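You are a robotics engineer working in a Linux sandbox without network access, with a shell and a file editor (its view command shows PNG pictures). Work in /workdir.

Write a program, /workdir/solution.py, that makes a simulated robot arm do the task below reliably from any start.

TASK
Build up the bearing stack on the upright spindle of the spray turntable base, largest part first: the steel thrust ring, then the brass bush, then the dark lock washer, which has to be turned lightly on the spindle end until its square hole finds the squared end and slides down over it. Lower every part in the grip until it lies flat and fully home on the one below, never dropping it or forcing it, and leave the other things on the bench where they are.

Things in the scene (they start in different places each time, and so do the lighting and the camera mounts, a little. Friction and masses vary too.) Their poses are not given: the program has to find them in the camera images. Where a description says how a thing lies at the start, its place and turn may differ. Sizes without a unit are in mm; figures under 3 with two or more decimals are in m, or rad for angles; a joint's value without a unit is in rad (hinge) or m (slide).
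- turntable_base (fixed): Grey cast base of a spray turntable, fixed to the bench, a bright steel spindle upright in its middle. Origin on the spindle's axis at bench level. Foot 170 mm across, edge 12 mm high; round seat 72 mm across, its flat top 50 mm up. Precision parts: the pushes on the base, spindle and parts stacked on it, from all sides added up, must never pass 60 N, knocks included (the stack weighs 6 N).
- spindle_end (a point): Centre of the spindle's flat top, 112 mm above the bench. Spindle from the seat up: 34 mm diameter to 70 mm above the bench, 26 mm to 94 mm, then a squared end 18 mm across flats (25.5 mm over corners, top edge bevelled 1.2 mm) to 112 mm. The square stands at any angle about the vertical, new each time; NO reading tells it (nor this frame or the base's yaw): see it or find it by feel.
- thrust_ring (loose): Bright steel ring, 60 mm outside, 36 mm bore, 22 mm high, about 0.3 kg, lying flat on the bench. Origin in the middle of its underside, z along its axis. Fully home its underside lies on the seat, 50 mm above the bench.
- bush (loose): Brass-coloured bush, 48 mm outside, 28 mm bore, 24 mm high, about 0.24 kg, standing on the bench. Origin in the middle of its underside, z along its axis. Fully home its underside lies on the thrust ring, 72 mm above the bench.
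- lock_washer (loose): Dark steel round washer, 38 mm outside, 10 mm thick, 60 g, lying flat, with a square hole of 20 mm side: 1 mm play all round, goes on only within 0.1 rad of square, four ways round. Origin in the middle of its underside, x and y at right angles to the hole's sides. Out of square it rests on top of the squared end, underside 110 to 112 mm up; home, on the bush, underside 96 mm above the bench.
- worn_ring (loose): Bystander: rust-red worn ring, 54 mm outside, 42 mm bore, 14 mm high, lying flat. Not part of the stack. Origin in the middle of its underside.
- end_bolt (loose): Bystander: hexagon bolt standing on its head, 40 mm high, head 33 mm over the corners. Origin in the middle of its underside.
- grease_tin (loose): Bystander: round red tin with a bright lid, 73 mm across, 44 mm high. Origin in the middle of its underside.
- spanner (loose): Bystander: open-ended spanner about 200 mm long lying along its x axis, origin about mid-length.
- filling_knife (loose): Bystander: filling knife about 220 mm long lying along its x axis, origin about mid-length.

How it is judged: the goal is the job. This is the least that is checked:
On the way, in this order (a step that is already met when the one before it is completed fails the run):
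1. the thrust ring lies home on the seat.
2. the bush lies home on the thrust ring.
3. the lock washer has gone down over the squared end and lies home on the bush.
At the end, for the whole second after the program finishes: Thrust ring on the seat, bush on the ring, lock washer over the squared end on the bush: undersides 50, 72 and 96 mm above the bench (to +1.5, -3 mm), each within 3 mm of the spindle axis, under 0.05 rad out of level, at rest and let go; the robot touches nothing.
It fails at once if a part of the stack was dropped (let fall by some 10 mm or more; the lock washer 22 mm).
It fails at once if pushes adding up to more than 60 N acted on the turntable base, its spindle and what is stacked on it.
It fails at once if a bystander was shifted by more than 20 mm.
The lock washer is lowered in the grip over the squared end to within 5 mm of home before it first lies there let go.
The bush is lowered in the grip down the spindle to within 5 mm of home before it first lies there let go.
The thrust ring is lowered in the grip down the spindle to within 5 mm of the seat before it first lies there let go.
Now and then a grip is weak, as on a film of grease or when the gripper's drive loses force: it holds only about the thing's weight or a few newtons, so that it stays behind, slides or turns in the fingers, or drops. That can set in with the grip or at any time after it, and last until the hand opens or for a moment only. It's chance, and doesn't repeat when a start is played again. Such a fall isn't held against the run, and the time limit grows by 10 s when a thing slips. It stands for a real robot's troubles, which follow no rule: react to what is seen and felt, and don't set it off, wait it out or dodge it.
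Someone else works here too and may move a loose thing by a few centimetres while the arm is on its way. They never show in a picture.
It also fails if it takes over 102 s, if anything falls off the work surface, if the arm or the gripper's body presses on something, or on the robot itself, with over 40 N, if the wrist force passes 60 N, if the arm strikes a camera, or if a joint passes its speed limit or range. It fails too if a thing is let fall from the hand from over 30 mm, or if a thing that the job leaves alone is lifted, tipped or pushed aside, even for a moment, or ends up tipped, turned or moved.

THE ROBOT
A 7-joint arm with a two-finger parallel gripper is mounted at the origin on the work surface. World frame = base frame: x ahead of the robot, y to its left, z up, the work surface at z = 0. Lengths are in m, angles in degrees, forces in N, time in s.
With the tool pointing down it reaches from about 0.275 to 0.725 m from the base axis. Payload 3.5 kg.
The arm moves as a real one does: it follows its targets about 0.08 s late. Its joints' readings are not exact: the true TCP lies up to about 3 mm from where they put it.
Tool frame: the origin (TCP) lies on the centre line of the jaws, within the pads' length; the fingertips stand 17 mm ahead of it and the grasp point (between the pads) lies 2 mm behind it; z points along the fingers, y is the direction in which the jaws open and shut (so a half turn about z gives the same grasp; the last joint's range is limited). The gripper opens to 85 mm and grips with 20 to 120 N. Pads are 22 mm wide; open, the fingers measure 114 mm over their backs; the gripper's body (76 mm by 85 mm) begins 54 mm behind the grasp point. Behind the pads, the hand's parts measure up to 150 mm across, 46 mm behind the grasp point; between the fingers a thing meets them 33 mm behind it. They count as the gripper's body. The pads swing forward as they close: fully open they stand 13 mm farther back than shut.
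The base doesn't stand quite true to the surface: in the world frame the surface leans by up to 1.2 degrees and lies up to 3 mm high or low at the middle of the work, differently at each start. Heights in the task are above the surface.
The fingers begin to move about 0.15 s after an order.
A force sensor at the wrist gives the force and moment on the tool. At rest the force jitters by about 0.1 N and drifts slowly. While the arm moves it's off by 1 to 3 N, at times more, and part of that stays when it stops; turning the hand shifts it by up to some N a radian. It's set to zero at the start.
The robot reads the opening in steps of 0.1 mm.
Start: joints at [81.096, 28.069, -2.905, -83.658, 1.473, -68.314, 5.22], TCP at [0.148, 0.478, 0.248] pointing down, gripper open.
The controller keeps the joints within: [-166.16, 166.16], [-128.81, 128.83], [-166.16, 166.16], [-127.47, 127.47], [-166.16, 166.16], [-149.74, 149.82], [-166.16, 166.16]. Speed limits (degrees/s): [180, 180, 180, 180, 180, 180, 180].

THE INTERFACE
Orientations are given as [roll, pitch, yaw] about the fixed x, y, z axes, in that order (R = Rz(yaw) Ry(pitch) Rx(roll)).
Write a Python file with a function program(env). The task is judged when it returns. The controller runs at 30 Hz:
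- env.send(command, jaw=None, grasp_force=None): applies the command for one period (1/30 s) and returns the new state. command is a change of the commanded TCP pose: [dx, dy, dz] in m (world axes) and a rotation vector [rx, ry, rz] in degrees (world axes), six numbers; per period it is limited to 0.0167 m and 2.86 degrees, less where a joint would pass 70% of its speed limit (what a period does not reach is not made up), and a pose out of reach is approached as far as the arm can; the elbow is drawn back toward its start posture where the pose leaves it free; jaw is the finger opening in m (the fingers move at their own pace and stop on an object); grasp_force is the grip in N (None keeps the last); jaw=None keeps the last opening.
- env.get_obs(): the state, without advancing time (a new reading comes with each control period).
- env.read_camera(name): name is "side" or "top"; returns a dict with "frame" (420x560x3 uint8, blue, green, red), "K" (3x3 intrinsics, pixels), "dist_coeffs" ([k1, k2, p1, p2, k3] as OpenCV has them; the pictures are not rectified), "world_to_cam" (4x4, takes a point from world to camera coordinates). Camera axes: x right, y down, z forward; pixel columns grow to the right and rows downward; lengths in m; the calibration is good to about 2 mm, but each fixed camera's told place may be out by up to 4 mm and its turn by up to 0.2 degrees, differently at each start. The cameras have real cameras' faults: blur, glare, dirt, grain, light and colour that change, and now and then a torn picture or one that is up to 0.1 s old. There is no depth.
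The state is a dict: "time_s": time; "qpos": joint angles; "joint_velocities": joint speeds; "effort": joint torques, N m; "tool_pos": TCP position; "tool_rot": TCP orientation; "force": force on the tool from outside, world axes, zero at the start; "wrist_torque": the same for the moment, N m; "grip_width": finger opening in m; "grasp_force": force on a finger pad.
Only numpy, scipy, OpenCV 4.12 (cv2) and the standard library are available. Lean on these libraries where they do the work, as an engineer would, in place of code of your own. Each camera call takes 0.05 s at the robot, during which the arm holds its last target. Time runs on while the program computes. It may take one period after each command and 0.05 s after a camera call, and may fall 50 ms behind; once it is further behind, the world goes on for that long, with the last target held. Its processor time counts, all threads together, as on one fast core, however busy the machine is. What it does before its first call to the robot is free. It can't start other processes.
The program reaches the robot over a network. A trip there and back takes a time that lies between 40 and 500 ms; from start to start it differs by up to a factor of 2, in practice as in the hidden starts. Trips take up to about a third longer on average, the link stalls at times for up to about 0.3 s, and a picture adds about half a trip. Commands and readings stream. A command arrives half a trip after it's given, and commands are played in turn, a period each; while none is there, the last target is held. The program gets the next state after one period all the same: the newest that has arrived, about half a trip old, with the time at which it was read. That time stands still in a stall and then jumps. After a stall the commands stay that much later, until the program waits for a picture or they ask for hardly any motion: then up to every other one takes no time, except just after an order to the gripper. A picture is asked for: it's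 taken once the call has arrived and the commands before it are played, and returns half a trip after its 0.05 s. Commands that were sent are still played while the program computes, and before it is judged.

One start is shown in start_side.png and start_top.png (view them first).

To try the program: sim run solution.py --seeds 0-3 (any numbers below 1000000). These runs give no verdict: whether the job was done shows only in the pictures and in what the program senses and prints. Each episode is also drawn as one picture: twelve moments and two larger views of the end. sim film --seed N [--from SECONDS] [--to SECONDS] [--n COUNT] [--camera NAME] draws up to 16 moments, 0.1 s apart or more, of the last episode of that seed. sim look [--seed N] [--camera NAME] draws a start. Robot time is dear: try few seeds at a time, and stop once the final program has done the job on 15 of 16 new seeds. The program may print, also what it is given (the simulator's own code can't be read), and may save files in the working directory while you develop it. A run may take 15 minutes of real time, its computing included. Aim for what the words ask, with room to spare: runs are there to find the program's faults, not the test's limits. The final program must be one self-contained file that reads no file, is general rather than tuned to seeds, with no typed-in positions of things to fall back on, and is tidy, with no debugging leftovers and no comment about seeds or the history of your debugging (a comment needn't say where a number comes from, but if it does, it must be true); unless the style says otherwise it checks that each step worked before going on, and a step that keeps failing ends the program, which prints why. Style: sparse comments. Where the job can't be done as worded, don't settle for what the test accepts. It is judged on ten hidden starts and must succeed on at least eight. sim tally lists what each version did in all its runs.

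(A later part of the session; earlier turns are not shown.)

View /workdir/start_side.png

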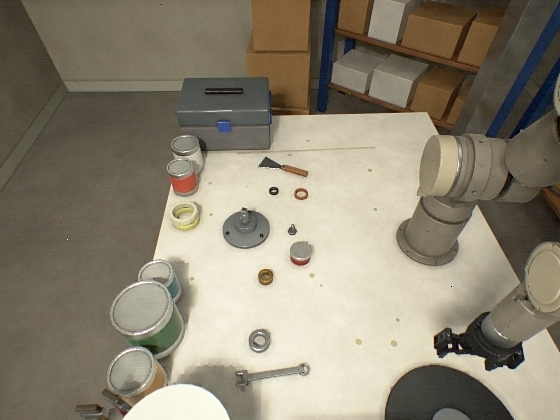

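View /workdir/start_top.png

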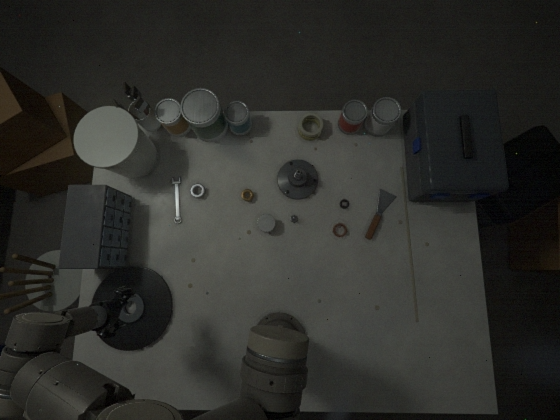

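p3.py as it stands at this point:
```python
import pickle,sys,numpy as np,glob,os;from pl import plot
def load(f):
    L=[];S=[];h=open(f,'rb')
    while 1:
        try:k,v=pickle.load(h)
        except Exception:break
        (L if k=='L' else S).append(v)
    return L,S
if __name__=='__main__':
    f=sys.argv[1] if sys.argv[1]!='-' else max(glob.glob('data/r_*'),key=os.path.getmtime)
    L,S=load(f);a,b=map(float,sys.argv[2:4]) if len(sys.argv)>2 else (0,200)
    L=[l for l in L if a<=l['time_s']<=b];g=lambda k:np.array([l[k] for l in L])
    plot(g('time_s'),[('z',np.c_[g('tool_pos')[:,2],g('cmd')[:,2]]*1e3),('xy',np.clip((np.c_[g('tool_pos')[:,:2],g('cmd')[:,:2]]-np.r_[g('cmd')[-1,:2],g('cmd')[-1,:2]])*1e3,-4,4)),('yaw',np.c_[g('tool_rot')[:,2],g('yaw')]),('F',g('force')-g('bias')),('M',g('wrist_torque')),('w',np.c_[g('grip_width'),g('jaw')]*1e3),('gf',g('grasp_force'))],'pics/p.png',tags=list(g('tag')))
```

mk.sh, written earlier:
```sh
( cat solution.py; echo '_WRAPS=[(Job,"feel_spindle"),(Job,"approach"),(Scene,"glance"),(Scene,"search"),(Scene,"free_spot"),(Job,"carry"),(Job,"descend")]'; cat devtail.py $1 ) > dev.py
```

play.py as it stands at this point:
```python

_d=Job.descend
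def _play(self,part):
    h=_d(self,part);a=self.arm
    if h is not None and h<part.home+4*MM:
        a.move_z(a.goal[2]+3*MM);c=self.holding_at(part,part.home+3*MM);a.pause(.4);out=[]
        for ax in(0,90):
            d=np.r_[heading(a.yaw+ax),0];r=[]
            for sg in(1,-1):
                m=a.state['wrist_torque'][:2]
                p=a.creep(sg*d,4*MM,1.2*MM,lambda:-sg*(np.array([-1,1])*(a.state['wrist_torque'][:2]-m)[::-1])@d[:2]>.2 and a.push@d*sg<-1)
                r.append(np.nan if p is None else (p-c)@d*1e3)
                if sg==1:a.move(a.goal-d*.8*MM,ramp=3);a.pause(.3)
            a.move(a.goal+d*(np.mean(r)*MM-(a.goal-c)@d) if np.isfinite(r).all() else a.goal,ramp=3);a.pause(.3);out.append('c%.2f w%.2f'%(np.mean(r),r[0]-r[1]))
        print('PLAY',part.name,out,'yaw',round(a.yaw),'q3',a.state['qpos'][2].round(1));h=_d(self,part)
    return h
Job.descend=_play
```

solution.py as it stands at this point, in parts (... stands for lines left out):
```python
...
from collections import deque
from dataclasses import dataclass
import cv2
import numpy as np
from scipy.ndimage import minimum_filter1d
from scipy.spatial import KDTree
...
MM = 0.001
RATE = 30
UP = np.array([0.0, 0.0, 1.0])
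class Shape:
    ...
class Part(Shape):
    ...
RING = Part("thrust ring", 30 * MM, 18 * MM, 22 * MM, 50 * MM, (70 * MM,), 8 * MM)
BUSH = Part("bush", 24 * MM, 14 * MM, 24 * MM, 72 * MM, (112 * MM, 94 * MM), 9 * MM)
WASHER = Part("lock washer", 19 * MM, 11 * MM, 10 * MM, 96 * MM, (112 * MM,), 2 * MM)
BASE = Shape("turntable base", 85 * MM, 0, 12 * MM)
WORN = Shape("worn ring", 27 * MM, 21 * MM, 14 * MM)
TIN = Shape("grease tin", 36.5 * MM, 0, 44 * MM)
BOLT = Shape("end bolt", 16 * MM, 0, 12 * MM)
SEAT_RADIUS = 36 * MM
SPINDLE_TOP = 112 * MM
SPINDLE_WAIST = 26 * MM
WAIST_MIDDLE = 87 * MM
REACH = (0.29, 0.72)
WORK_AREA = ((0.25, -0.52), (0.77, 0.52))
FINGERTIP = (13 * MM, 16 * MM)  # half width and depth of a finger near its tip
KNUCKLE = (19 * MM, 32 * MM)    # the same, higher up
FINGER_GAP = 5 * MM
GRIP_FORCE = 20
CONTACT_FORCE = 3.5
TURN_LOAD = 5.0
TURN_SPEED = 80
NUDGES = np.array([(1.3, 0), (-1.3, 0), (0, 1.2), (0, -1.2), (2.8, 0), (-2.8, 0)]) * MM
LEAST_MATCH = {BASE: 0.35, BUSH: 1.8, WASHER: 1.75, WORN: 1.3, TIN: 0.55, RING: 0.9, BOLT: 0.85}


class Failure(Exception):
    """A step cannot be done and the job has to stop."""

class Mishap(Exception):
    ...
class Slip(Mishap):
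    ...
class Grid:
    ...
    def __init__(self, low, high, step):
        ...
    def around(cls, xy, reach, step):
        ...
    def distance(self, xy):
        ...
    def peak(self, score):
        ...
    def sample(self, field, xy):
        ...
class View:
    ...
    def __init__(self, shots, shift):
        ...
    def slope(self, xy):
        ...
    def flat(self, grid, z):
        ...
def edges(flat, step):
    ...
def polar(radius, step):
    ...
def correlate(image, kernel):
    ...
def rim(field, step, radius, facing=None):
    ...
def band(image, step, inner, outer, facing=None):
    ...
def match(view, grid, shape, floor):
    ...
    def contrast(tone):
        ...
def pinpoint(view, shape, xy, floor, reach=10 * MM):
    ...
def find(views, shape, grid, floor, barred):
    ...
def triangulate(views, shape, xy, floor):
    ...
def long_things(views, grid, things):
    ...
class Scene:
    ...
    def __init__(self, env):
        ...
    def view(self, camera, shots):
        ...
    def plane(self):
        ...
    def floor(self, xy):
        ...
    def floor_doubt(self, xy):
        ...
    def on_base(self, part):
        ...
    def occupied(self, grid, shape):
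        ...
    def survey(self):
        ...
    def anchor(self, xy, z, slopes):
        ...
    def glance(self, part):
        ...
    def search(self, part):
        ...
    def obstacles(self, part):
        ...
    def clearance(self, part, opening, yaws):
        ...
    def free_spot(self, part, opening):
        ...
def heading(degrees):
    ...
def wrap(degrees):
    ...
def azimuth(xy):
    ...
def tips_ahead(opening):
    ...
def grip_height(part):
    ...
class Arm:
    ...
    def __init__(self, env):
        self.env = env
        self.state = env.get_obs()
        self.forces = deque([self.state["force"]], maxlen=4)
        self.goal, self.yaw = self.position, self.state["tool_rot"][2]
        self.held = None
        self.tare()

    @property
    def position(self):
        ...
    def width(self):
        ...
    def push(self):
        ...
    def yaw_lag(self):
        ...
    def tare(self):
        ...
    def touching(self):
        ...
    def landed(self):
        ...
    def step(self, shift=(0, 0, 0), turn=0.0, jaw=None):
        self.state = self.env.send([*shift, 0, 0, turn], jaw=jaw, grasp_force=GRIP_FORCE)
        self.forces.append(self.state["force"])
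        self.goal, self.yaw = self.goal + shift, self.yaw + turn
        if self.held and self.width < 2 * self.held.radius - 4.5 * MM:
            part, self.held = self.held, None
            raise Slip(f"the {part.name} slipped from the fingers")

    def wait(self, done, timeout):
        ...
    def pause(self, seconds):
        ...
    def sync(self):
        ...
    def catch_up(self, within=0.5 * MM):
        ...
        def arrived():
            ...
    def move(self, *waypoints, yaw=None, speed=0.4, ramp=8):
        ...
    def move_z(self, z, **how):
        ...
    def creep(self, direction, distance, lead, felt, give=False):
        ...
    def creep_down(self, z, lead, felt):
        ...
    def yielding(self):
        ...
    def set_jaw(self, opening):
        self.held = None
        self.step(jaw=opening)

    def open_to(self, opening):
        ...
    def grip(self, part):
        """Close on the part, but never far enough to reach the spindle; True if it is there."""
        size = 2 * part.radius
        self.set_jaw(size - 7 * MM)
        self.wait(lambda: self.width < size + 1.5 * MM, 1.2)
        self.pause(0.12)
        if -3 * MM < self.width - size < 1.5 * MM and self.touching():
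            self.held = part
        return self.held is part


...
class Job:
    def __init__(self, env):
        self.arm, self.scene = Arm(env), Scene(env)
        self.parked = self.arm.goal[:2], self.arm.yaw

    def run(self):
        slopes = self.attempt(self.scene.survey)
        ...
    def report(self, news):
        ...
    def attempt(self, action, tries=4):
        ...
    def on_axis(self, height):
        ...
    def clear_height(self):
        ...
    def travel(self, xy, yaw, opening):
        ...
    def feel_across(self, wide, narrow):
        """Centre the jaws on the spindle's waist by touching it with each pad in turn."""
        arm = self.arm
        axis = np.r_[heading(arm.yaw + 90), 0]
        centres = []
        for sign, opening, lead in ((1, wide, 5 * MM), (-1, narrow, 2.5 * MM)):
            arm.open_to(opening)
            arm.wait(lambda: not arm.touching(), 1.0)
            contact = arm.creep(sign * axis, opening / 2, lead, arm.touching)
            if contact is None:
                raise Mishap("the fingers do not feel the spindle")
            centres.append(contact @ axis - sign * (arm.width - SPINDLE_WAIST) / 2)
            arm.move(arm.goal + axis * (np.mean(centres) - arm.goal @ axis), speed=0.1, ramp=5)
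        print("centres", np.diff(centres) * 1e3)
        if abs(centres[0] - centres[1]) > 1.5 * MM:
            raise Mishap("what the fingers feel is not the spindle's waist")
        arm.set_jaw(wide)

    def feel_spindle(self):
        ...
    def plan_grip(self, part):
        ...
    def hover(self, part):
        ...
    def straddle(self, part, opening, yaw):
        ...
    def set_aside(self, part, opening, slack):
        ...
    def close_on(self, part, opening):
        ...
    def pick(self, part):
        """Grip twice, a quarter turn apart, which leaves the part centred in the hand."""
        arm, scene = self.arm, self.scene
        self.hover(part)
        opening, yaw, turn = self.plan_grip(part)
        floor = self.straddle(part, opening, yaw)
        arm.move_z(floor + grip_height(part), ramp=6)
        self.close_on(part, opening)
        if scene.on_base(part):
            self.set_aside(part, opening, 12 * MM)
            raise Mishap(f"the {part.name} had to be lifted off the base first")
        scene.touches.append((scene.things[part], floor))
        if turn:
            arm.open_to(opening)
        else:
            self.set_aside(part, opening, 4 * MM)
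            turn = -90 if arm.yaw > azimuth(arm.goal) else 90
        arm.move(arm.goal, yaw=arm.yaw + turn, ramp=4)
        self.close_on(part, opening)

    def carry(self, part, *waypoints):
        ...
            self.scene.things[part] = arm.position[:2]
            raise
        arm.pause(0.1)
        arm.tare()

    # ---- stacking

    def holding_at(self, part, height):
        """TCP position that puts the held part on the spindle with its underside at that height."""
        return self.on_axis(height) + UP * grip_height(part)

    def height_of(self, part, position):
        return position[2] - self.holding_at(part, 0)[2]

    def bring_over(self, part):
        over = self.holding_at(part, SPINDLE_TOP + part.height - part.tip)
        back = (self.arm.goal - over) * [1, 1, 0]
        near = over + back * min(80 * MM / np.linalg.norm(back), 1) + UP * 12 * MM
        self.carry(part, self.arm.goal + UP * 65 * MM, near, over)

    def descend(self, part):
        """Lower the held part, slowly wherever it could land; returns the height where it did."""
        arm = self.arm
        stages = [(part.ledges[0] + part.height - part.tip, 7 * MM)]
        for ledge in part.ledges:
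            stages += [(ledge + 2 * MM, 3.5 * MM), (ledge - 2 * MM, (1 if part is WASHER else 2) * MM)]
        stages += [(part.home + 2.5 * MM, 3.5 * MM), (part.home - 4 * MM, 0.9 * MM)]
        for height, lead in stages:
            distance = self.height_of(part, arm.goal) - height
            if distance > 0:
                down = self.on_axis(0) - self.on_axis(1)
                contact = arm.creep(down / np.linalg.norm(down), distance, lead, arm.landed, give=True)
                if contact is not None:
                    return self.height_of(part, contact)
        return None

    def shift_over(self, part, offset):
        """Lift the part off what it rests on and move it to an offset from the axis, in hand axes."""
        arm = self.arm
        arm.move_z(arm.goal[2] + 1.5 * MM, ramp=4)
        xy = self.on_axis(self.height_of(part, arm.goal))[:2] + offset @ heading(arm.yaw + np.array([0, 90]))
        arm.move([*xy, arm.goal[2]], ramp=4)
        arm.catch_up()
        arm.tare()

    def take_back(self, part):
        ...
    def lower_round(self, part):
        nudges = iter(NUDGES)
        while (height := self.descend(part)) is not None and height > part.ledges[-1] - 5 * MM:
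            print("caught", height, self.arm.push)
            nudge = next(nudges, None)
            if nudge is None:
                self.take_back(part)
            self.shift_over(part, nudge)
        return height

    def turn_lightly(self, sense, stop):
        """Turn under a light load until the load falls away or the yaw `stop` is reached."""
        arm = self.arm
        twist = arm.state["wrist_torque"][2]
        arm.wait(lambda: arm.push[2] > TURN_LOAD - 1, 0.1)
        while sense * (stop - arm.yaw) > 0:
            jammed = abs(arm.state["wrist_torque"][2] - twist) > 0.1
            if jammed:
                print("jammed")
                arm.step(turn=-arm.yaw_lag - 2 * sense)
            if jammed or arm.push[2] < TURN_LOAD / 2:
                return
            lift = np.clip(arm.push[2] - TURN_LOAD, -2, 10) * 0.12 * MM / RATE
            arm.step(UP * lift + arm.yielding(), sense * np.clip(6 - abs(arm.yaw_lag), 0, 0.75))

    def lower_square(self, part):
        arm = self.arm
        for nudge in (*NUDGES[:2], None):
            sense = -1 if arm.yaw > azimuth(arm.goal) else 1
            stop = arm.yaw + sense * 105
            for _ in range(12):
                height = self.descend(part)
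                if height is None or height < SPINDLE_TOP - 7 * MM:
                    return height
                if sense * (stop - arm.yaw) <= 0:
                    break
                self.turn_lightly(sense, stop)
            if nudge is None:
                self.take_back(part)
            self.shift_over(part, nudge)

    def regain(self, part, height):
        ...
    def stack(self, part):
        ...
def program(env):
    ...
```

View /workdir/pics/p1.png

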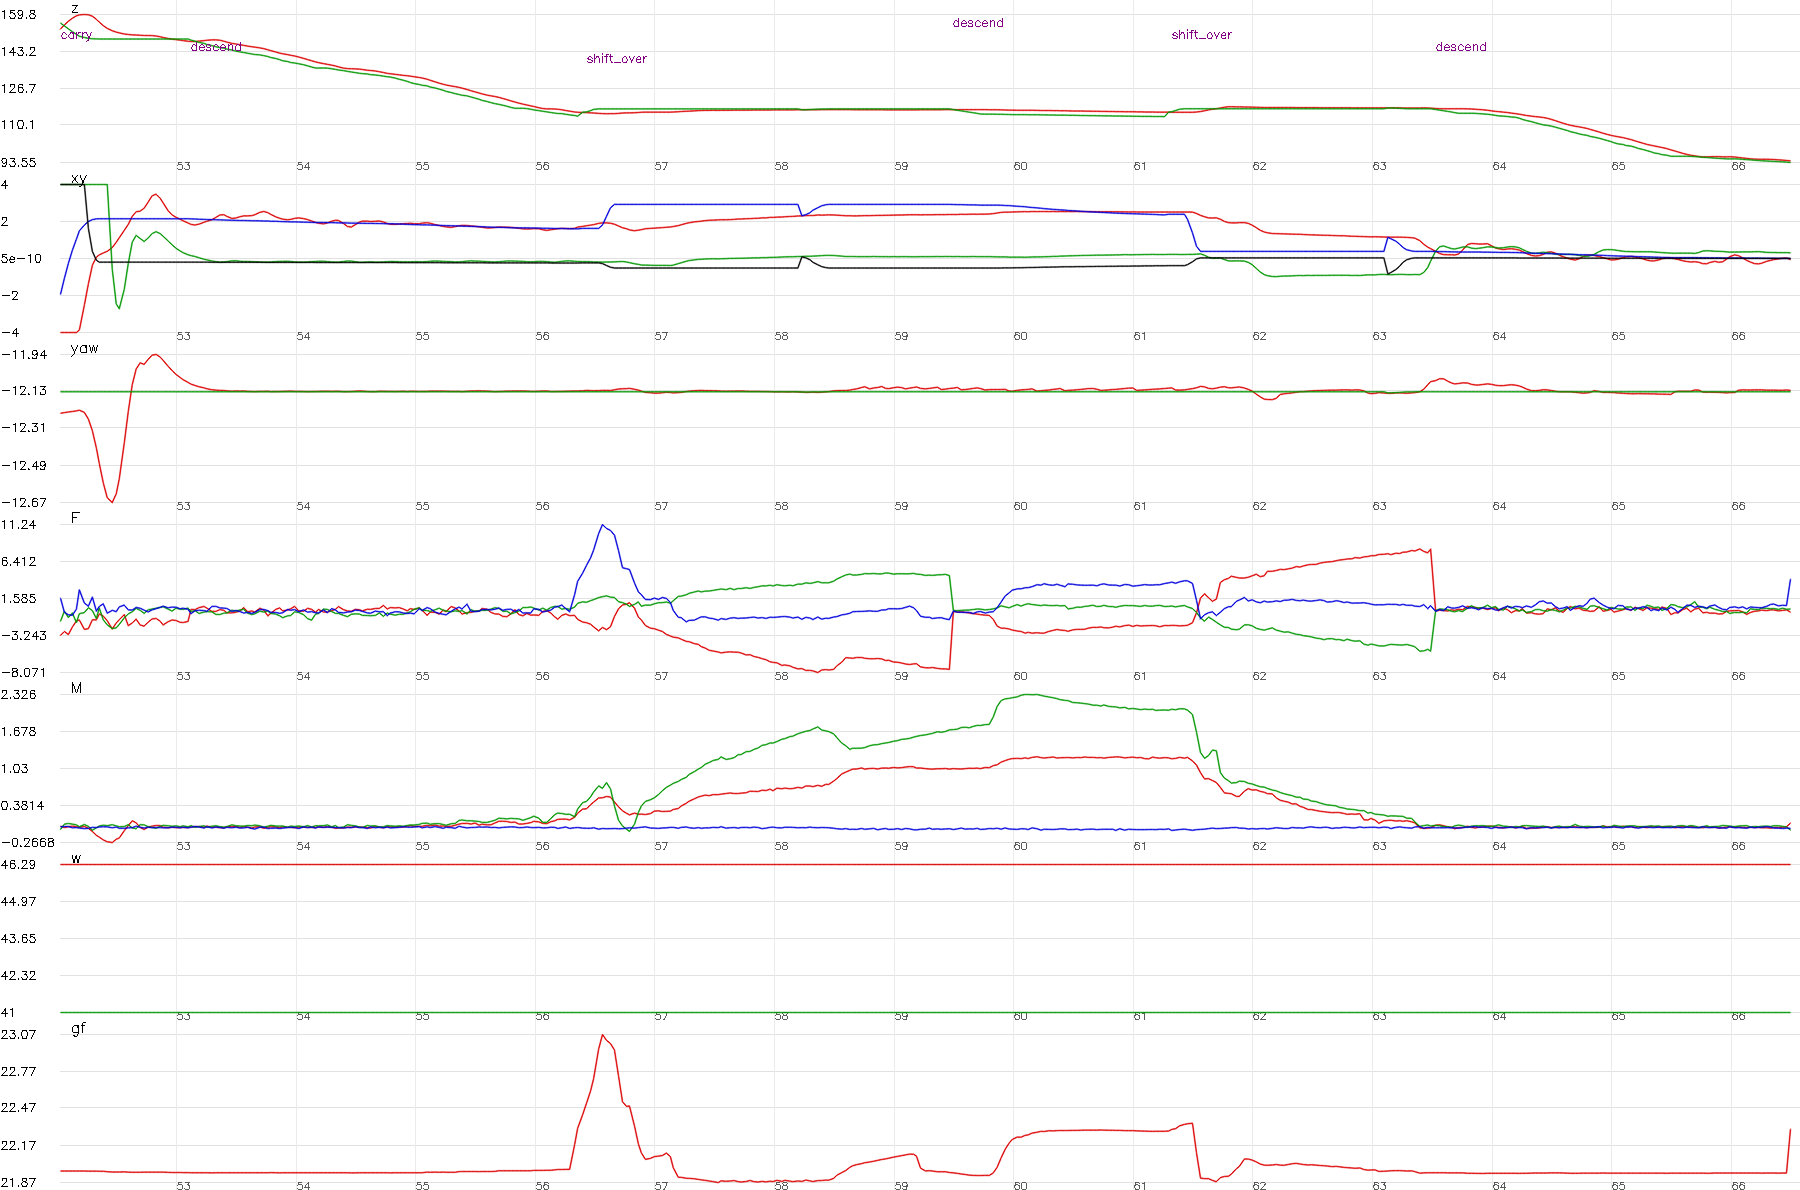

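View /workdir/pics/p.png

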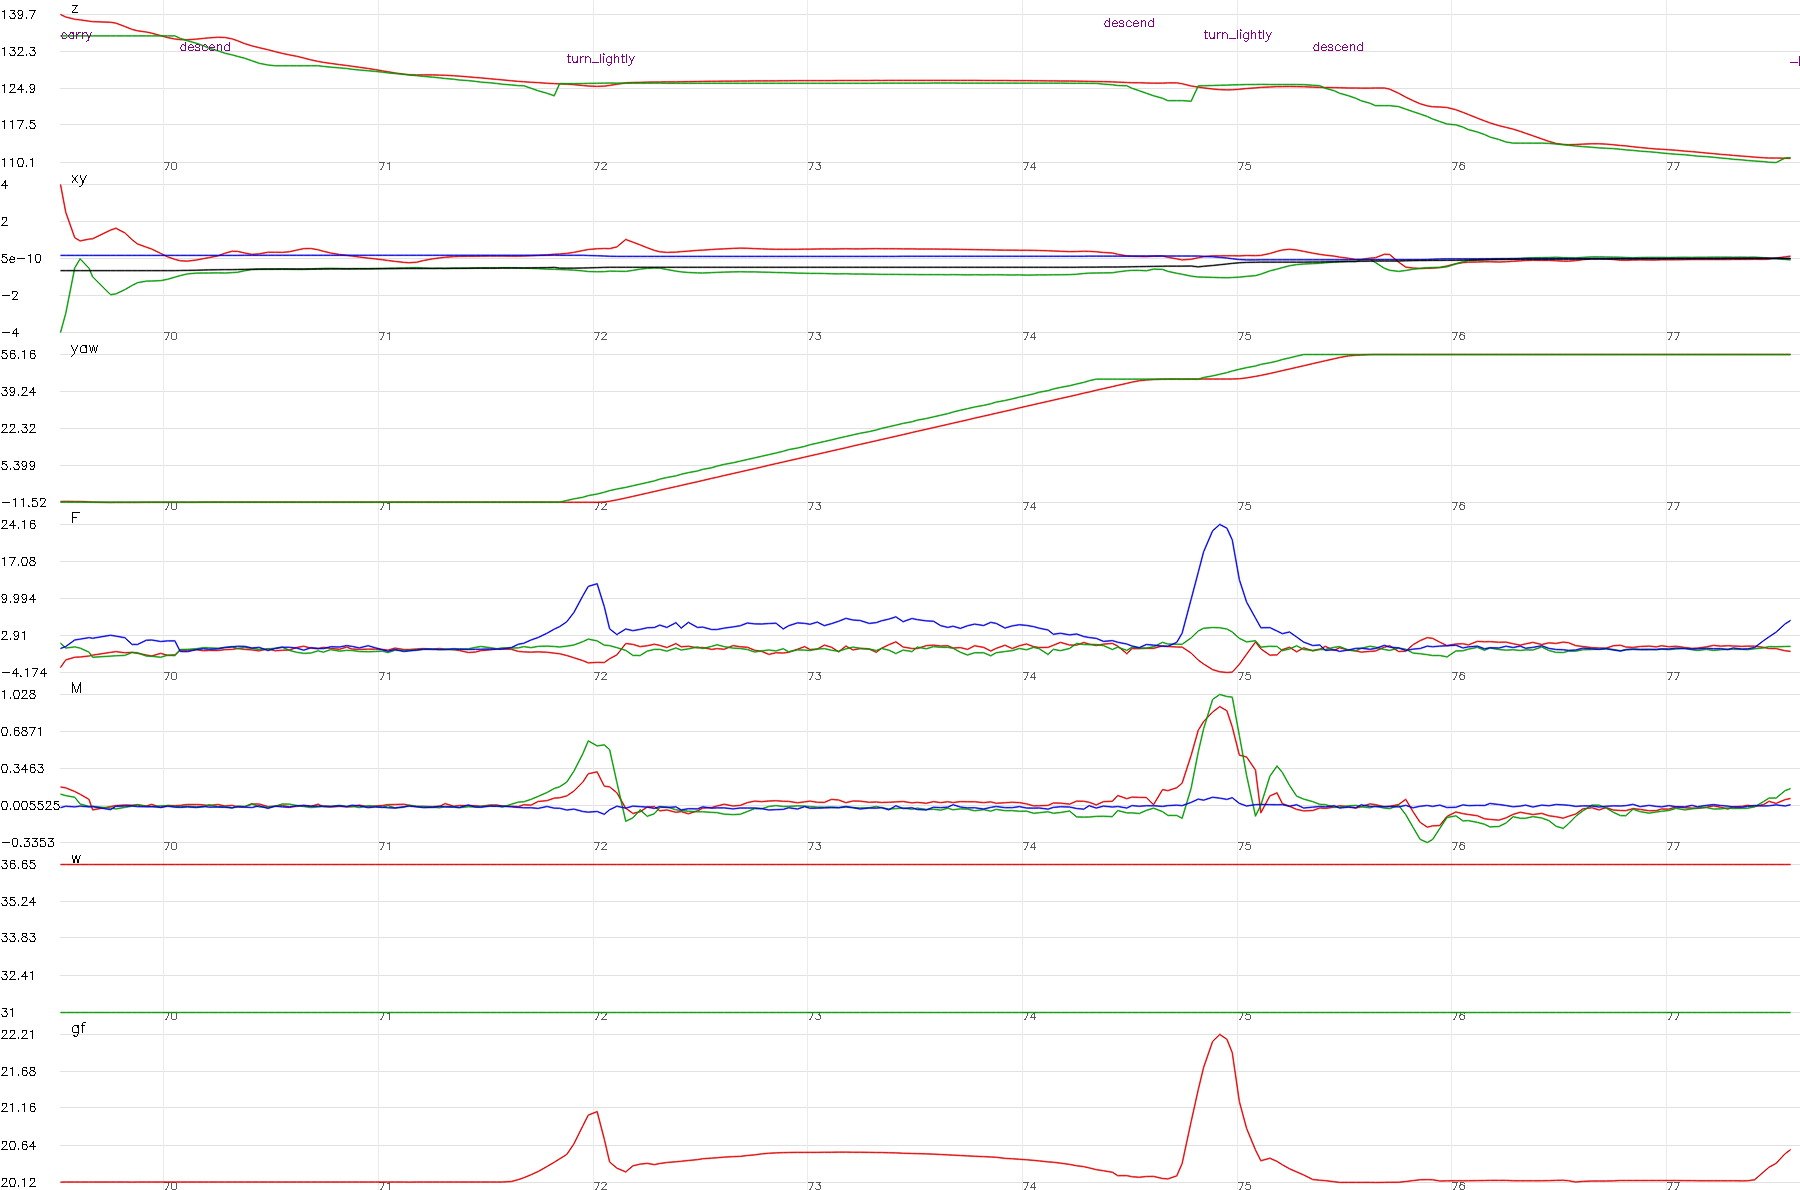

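```bash
cd /workdir; python3 - <<'E'
s=open('solution.py').read()
def R(a,b):
    global s
    assert s.count(a)==1,(a,s.count(a));s=s.replace(a,b)
R('''        self.held = None
        self.tare()
''','''        self.held = None
        self.last_touch = self.position
        self.tare()
''')
R('''        if self.held and self.width < 2 * self.held.radius - 4.5 * MM:''','''        if self.touching():
            self.last_touch = self.position
        if self.held and self.width < 2 * self.held.radius - 5.5 * MM:''')
R("self.set_jaw(size - 7 * MM)","self.set_jaw(size - 8 * MM)")
R("if -3 * MM < self.width - size < 1.5 * MM and","if -4.5 * MM < self.width - size < 1.5 * MM and")
R('''        self.parked = self.arm.goal[:2], self.arm.yaw
''','''        self.parked = self.arm.goal[:2], self.arm.yaw
        self.off_centre = 0.0  # of the held part, along the pads
        self.hang = 0.0        # of its underside below the TCP
''')
R('''        arm.move(arm.goal, yaw=arm.yaw + turn, ramp=4)
        self.close_on(part, opening)
''','''        let_go = arm.last_touch
        arm.move(arm.goal, yaw=arm.yaw + turn, ramp=4)
        self.close_on(part, opening)
        self.off_centre = (let_go - arm.position)[:2] @ heading(arm.yaw)
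        self.hang = arm.position[2] - scene.floor(scene.things[part])
''')
R('''        return self.on_axis(height) + UP * grip_height(part)

    def height_of(self, part, position):
        return position[2] - self.holding_at(part, 0)[2]
''','''        return self.on_axis(height) + [*(-self.off_centre * heading(self.arm.yaw)), self.hang]

    def height_of(self, position):
        return position[2] - self.holding_at(0)[2]
''')
s=s.replace("holding_at(self, part, height)","holding_at(self, height)").replace("holding_at(part, ","holding_at(").replace("height_of(part, ","height_of(")
R('''(ledge - 2 * MM, (1 if part is WASHER else 2) * MM)]''','''(ledge - 4 * MM, MM) if part is WASHER else (ledge - 2 * MM, 2.2 * MM)]''')
R("(part.home + 2.5 * MM, 3.5 * MM)","(part.home + 2.5 * MM, 3.5 * MM)")
R('''    def shift_over(self, part, offset):''','''    def shift_over(self, offset):''')
s=s.replace("shift_over(part, ","shift_over(")
R('''        xy = self.on_axis(self.height_of(arm.goal))[:2] + offset''','''        xy = self.holding_at(self.height_of(arm.goal))[:2] + offset''')
R('''        arm.move([*xy, arm.goal[2]], ramp=4)
        arm.catch_up()
        arm.tare()
''','''        arm.move([*xy, arm.goal[2]], ramp=4)
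        arm.wait(lambda: not arm.landed(), 0.6)
        arm.pause(0.3)
''')
R('''            arm.step(UP * lift + arm.yielding(), sense * np.clip(6 - abs(arm.yaw_lag), 0, 0.75))''','''            turn = sense * np.clip(6 - abs(arm.yaw_lag), 0, 0.75)
            orbit = self.off_centre * (heading(arm.yaw) - heading(arm.yaw + turn))
            arm.step(np.r_[orbit, lift] + arm.yielding(), turn)''')
R("for _ in range(12):","for _ in range(20):")
R('''        arm, target = self.arm, self.holding_at(height)
''','''        self.off_centre, self.hang = 0.0, grip_height(part)
        arm, target = self.arm, self.holding_at(height)
''')
R("[(1.3, 0), (-1.3, 0), (0, 1.2), (0, -1.2), (2.8, 0), (-2.8, 0)]","[(-1.1, 0), (1.1, 0), (0, 1), (0, -1), (-2.4, 0), (2.4, 0)]")
R('''        print("centres", np.diff(centres) * 1e3)
''','')
R('''            self.shift_over(np.zeros(2))
''','''            self.shift_over(np.zeros(2))
''')
open('solution.py','w').write(s)
t=open('play.py').read().replace("holding_at(part,","holding_at(").replace("print('PLAY',","print('PLAY','off %.2f'%(self.off_centre*1e3),")
open('play.py','w').write(t)
E
sh mk.sh play.py; sim run dev.py --seeds 4-6 | grep -v -e carry -e drawn
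```

```text
seed 4: ran (93.34 s, 0.27 s of it while the program computed)
  peaks (forces smoothed over 0.04 s; joint_speed as a share of its limit): {'wrist_N': 18.14, 'joint_speed': 0.42}
  printed:
    data/r_19161_10506.pkl
       18.3 feel_spindle [] [626.77 -37.05] 0.63 
       19.9 glance ['thrust ring'] True [665.5  173.69]
       24.0 straddle ['thrust ring'] -0.29 
       33.8 descend ['thrust ring'] 50.48 
    PLAY off -0.34 thrust ring ['c-0.80 w2.16', 'c0.12 w1.94'] yaw 40 q3 5.9
       40.1 descend ['thrust ring'] 50.45 
    40.5 s: the thrust ring is home
       43.5 glance ['bush'] True [ 543.27 -306.55]
       47.3 straddle ['bush'] 2.81 
       48.0 free_spot ['bush'] [ 531.27 -274.55] 
       59.5 descend ['bush'] 71.53 
    PLAY off 0.07 bush ['c-0.77 w2.19', 'c0.15 w2.07'] yaw -14 q3 6.0
       66.4 descend ['bush'] 71.53 
    66.8 s: the bush is home
       68.5 glance ['lock washer'] True [ 610.99 -281.49]
       71.4 straddle ['lock washer'] 1.63 
       82.6 descend ['lock washer'] 95.96 
    PLAY off -0.02 lock washer ['c-1.09 w2.04', 'c0.25 w2.10'] yaw -105 q3 6.2
       89.0 descend ['lock washer'] 95.95 
    90.9 s: the lock washer is home
    plane [ 0.77 -6.06 -4.29] {'turntable base': '[626.77 -37.05]', 'worn ring': '[412.92 264.85]', 'grease tin': '[467.72  36.05]', 'end bolt': '[415.28 -82.93]'}
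seed 5: ran (89.02 s, 0.59 s of it while the program computed)
  peaks (forces smoothed over 0.04 s; joint_speed as a share of its limit): {'wrist_N': 24.91, 'joint_speed': 0.41}
  printed:
    data/r_19160_10509.pkl
       16.0 feel_spindle [] [620.77 132.03] 0.77 
       18.0 glance ['thrust ring'] True [ 487.36 -148.7 ]
       22.9 straddle ['thrust ring'] -3.49 
       33.1 descend ['thrust ring'] 50.76 
    PLAY off 0.41 thrust ring ['c-0.80 w2.15', 'c0.06 w2.07'] yaw 53 q3 6.4
       39.9 descend ['thrust ring'] 50.76 
    40.3 s: the thrust ring is home
       42.4 glance ['bush'] True [ 521.66 -228.35]
       46.5 straddle ['bush'] -5.05 
       58.6 descend ['bush'] 72.59 
    PLAY off 0.71 bush ['c0.03 w2.12', 'c-0.12 w2.09'] yaw -39 q3 6.4
       64.6 descend ['bush'] 72.62 
    65.0 s: the bush is home
       66.6 glance ['lock washer'] True [566.19 320.05]
       69.5 straddle ['lock washer'] 4.24 
       78.5 descend ['lock washer'] 95.96 
    PLAY off -1.31 lock washer ['c0.05 w0.82', 'c-0.33 w1.55'] yaw 49 q3 7.4
       84.5 descend ['lock washer'] 95.95 
    86.5 s: the lock washer is home
    plane [ 0.86 -1.62 16.48] {'turntable base': '[620.77 132.03]', 'worn ring': '[415.28 218.24]', 'grease tin': '[457.75 -15.79]', 'end bolt': '[ 396.16 -129.51]'}
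seed 6: ran (106.69 s, 0.29 s of it while the program computed)
  peaks (forces smoothed over 0.04 s; joint_speed as a share of its limit): {'wrist_N': 29.2, 'joint_speed': 0.42}
  printed:
    data/r_19160_10505.pkl
       16.4 feel_spindle [] [570.08 -29.42] 0.51 
       18.1 glance ['thrust ring'] True [442.61 131.87]
       22.1 straddle ['thrust ring'] 3.28 
       22.9 free_spot ['thrust ring'] [442.61 155.87] 
       35.9 descend ['thrust ring'] 49.96 
    PLAY off -0.35 thrust ring ['c-1.04 w2.06', 'c-0.18 w2.08'] yaw 32 q3 0.9
       42.1 descend ['thrust ring'] 49.96 
    42.5 s: the thrust ring is home
       44.7 glance ['bush'] True [526.11 314.05]
       49.1 straddle ['bush'] 2.57 
    52.7 s: the bush slipped from the fingers
       53.9 glance ['bush'] True [522.64 312.48]
       58.2 straddle ['bush'] 2.51 
       70.8 descend ['bush'] 71.98 
    PLAY off 1.22 bush ['c0.36 w2.03', 'c-0.17 w2.13'] yaw 41 q3 1.0
       78.0 descend ['bush'] 71.96 
    78.5 s: the bush is home
       80.1 glance ['lock washer'] True [ 663.71 -126.5 ]
       83.1 straddle ['lock washer'] -1.32 
       89.4 descend ['lock washer'] 111.5 
       90.0 descend ['lock washer'] 111.43 
       91.4 descend ['lock washer'] 111.12 
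       92.6 descend ['lock washer'] 109.71 
       95.8 descend ['lock washer'] 95.82 
    PLAY off 0.13 lock washer ['c-0.84 w1.48', 'c0.82 w0.21'] yaw -56 q3 1.4
       102.2 descend ['lock washer'] 95.81 
    104.0 s: the lock washer is home
    plane [  0.52 -13.3    4.38] {'turntable base': '[570.08 -29.42]', 'worn ring': '[ 502.14 -195.25]', 'grease tin': '[432.59  35.24]', 'end bolt': '[451.57 -77.15]'}
3 run
```

```bash
cd /workdir; cat > p5.py <<'E'
from p3 import *
np.set_printoptions(precision=2,suppress=True,linewidth=220)
raw={'18798_7084':[.78,1.91,1.34],'18798_7080':[.15,1.04,.13],'18798_7082':[.87,1.64,.96],'19161_10506':[.46,.84,1.07],'19160_10509':[1.21,.68,-1.36],'19160_10505':[.69,None,.86,.97]}
for f,rs in raw.items():
    L,S=load(f'data/r_{f}.pkl');print(f);rel=None;k=0;first=None
    for i in range(1,len(L)):
        a,b=L[i-1]['grasp_force']>.15,L[i]['grasp_force']>.15
        if a and not b:rel=L[i-1];ri=i
        if b and not a and L[i]['tag']=='close_on':
            l=L[i+3];dy=(l['tool_rot'][2]-rel['tool_rot'][2]+180)%360-180
            if abs(abs(dy)-90)<5 and l['time_s']-rel['time_s']<3:
                y=np.radians(l['tool_rot'][2]);x=np.array([np.cos(y),np.sin(y)]);off=(rel['tool_pos']-l['tool_pos'])[:2]@x*1e3
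                az=np.degrees(np.arctan2(*l['tool_pos'][1::-1]))
                if rs[k] is not None:print(' res %.2f off %.2f turn %d yaw-az %4d'%(rs[k]-off,off,dy,np.degrees(y)-az),'dq',l['qpos']-rel['qpos'],'w %.1f %.1f'%(rel['grip_width']*1e3,l['grip_width']*1e3),'Mrel',L[ri-3]['wrist_torque'][:2],'M2',l['wrist_torque'][:2],'wfirst %.1f'%(L[i]['grip_width']*1e3),rel['tag'])
                k+=1
E
python3 p5.py; python3 p3.py data/r_19160_10505.pkl 0 60
```

View /workdir/pics/p.png

```text
18798_7084
 res 0.39 off 0.39 turn 89 yaw-az   65 dq [-10.39  -5.38  14.35  -8.8  -20.54   3.57 -71.23] w 59.4 58.9 Mrel [0.46 0.08] M2 [-0.05  0.21] wfirst 64.9 pick
 res 0.44 off 1.47 turn -89 yaw-az  -44 dq [  6.13   4.71 -12.83   6.71  13.59  -2.26  81.88] w 47.6 46.3 Mrel [-0.12  0.44] M2 [0.1  0.02] wfirst 46.4 set_aside
 res 0.73 off 0.61 turn -90 yaw-az  -65 dq [  5.53   4.33 -12.16   6.48  12.82  -1.94  82.77] w 36.7 36.7 Mrel [-0.  0.] M2 [-0. -0.] wfirst 41.9 pick
18798_7080
 res 0.47 off -0.32 turn 90 yaw-az   10 dq [ -9.42  -4.5   14.65  -8.01 -15.94   1.54 -77.66] w 59.1 59.5 Mrel [0.16 0.12] M2 [0.04 0.21] wfirst 59.6 pick
 res 0.48 off 0.56 turn 89 yaw-az   90 dq [ -5.17  -2.93  10.98  -6.6  -10.24   0.63 -84.73] w 47.2 47.0 Mrel [-0.2   0.12] M2 [-0.18 -0.07] wfirst 47.2 pick
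 res 0.11 off 0.02 turn -89 yaw-az    9 dq [  4.78   3.91 -10.88   5.78  11.43  -1.77  83.73] w 36.7 36.7 Mrel [-0.01 -0.  ] M2 [-0.01 -0.01] wfirst 36.9 pick
18798_7082
 res 0.60 off 0.27 turn 90 yaw-az   70 dq [-10.05  -5.17  14.24  -8.51 -19.39   3.03 -73.03] w 59.7 57.8 Mrel [-0.01 -0.12] M2 [0.12 0.18] wfirst 57.8 pick
 res 0.70 off 0.94 turn -90 yaw-az  -20 dq [ 3.49  3.11 -9.17  5.39  8.96 -1.17 86.22] w 48.0 47.1 Mrel [0.24 0.28] M2 [0.01 0.01] wfirst 47.1 pick
 res 0.56 off 0.40 turn 89 yaw-az   50 dq [ -9.45  -4.38  13.88  -7.86 -16.37   1.76 -76.49] w 37.7 36.7 Mrel [-0.01 -0.  ] M2 [-0.14  0.21] wfirst 36.8 pick
19161_10506
 res 0.80 off -0.34 turn 89 yaw-az   25 dq [ -5.99  -3.06  11.82  -6.71 -11.27   0.59 -83.59] w 59.7 58.1 Mrel [0.05 0.26] M2 [-0.01  0.01] wfirst 58.1 pick
 res 0.77 off 0.07 turn 89 yaw-az   12 dq [ -8.92  -4.45  14.67  -8.01 -15.03   1.2  -79.06] w 47.7 46.2 Mrel [0.37 0.33] M2 [0.09 0.22] wfirst 46.2 set_aside
 res 1.09 off -0.02 turn -90 yaw-az  -80 dq [  4.8    3.83 -11.21   6.11  11.44  -1.56  84.02] w 36.8 36.7 Mrel [ 0.01 -0.02] M2 [ 0.01 -0.03] wfirst 36.7 pick
19160_10509
 res 0.79 off 0.42 turn 89 yaw-az   70 dq [-10.26  -5.03  15.02  -8.55 -18.28   2.29 -74.7 ] w 58.7 59.7 Mrel [0.16 0.08] M2 [0.06 0.4 ] wfirst 62.0 pick
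 res -0.04 off 0.72 turn -89 yaw-az  -15 dq [  7.09   5.64 -13.53   7.11  15.53  -3.22  79.3 ] w 48.0 46.9 Mrel [0.34 0.16] M2 [ 0.02 -0.08] wfirst 47.0 pick
 res -0.05 off -1.31 turn 89 yaw-az   20 dq [ -7.25  -3.59  13.02  -7.06 -12.72   0.67 -81.78] w 37.2 36.5 Mrel [-0.05 -0.07] M2 [-0.17  0.14] wfirst 36.7 pick
19160_10505
 res 1.04 off -0.35 turn 89 yaw-az   12 dq [-10.57  -5.51  15.05  -8.72 -19.12   2.89 -73.29] w 59.7 57.8 Mrel [0.01 0.86] M2 [-0.14  0.24] wfirst 57.8 set_aside
 res -0.35 off 1.21 turn -89 yaw-az    9 dq [  6.88   5.31 -13.69   7.16  14.69  -2.54  80.6 ] w 47.8 47.1 Mrel [0.01 0.26] M2 [0.05 0.03] wfirst 47.1 pick
 res 0.78 off 0.19 turn -89 yaw-az  -80 dq [  4.29   3.56 -10.27   5.52  10.5   -1.48  84.65] w 37.2 36.7 Mrel [-0.05 -0.02] M2 [-0.05  0.03] wfirst 36.8 pick
```

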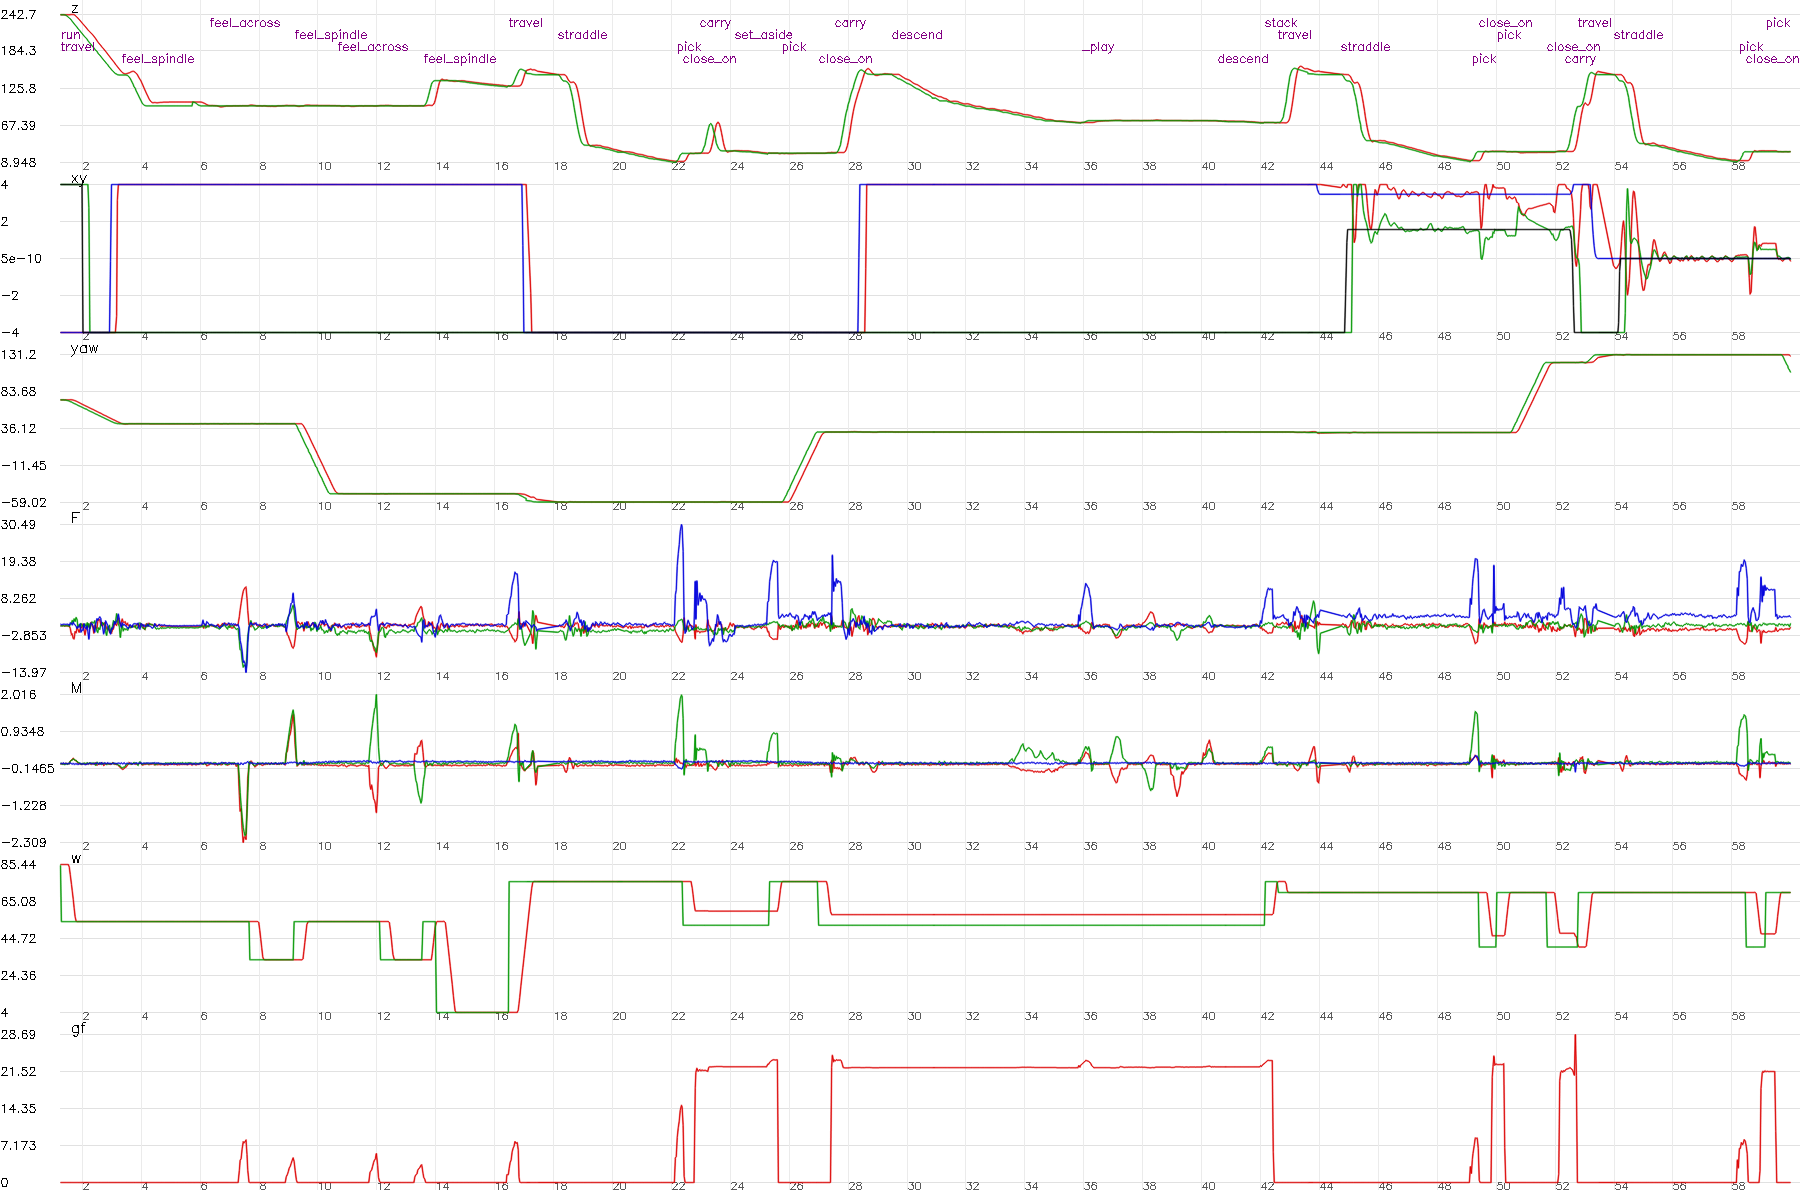

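```bash
cd /workdir; cat > p6.py <<'E'
from p3 import *
np.set_printoptions(precision=2,suppress=True,linewidth=220)
for f in sorted(glob.glob('data/r_1[89]*'))[1:]:
    L,S=load(f);print(f,[(round(l['time_s'],2),l['tool_pos']*1e3) for l in L[:2]],L[0]['cmd']*1e3, L[1]['cmd']*1e3)
    i=[k for k,l in enumerate(L) if l['tag']=='feel_spindle'][0];j=[k for k,l in enumerate(L) if l['tag']=='feel_across'][0]
    print('  ',j-i,*[(l['tool_pos']-l['cmd'])*1e3 for l in L[i+12:j+1:6]])
E
python3 p6.py
```

```text
data/r_18798_7080.pkl [(1.58, array([147.04, 478.01, 248.06])), (1.61, array([147.04, 478.01, 248.05]))] [147.01 477.97 248.  ] [147.04 478.01 248.06]
   27 [ 2.14  0.88 21.12] [ 0.84  0.22 18.19] [ 0.79 -0.31  5.03]
data/r_18798_7082.pkl [(1.36, array([147.2 , 477.94, 248.07])), (1.39, array([147.21, 477.94, 248.07]))] [147.17 477.9  248.02] [147.2  477.94 248.07]
   25 [ 2.02  0.96 16.87] [ 0.64  0.07 12.86] [-0.   -0.27 -0.  ]
data/r_18798_7084.pkl [(1.47, array([146.84, 478.06, 248.04])), (1.5, array([146.84, 478.06, 248.04]))] [146.83 478.02 247.99] [146.84 478.06 248.04]
   29 [ 1.46  1.   20.37] [ 1.6   0.21 23.83] [ 1.1  -0.36 10.28]
data/r_19160_10505.pkl [(1.24, array([146.19, 474.32, 242.24])), (1.27, array([146.19, 474.32, 242.24]))] [146.14 474.31 242.19] [146.19 474.32 242.24]
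   89 [ 1.72  4.78 23.5 ] [ 1.64  3.99 30.5 ] [ 1.62  3.46 21.65] [0.95 3.31 5.68] [1.57 3.1  4.88] [1.88 3.17 5.82] [1.9  3.21 5.98] [1.92 3.2  6.03] [1.92 3.2  6.05] [1.92 3.21 6.05] [0.02 0.03 0.05] [1.65 2.75 5.19] [1.53 1.53 3.68]
data/r_19160_10509.pkl [(1.57, array([146.45, 475.05, 246.08])), (1.61, array([146.44, 475.05, 246.08]))] [146.42 475.05 246.06] [146.45 475.05 246.08]
   86 [ 1.18  3.38 23.07] [ 2.21  3.8  31.03] [ 1.2   2.73 16.9 ] [0.66 2.41 1.55] [1.39 2.34 0.95] [1.59 2.43 1.81] [1.65 2.47 2.12] [1.67 2.47 2.19] [1.67 2.48 2.2 ] [1.67 2.48 2.21] [0.12 0.18 0.16] [1.65 2.45 2.17] [0.47 0.87 0.52]
data/r_19161_10506.pkl [(1.13, array([146.76, 477.23, 244.19])), (1.18, array([146.76, 477.23, 244.19]))] [146.73 477.22 244.14] [146.76 477.23 244.19]
   83 [ 1.45  1.66 22.98] [ 1.18  1.01 23.88] [ 0.99  0.94 29.23] [ 2.05  0.2  10.25] [0.69 0.49 3.43] [0.83 0.24 2.73] [1.33 0.25 3.88] [1.31 0.29 4.02] [1.35 0.29 4.09] [0.09 0.03 0.29] [1.33 0.3  4.05] [1.42 0.24 3.72]
```

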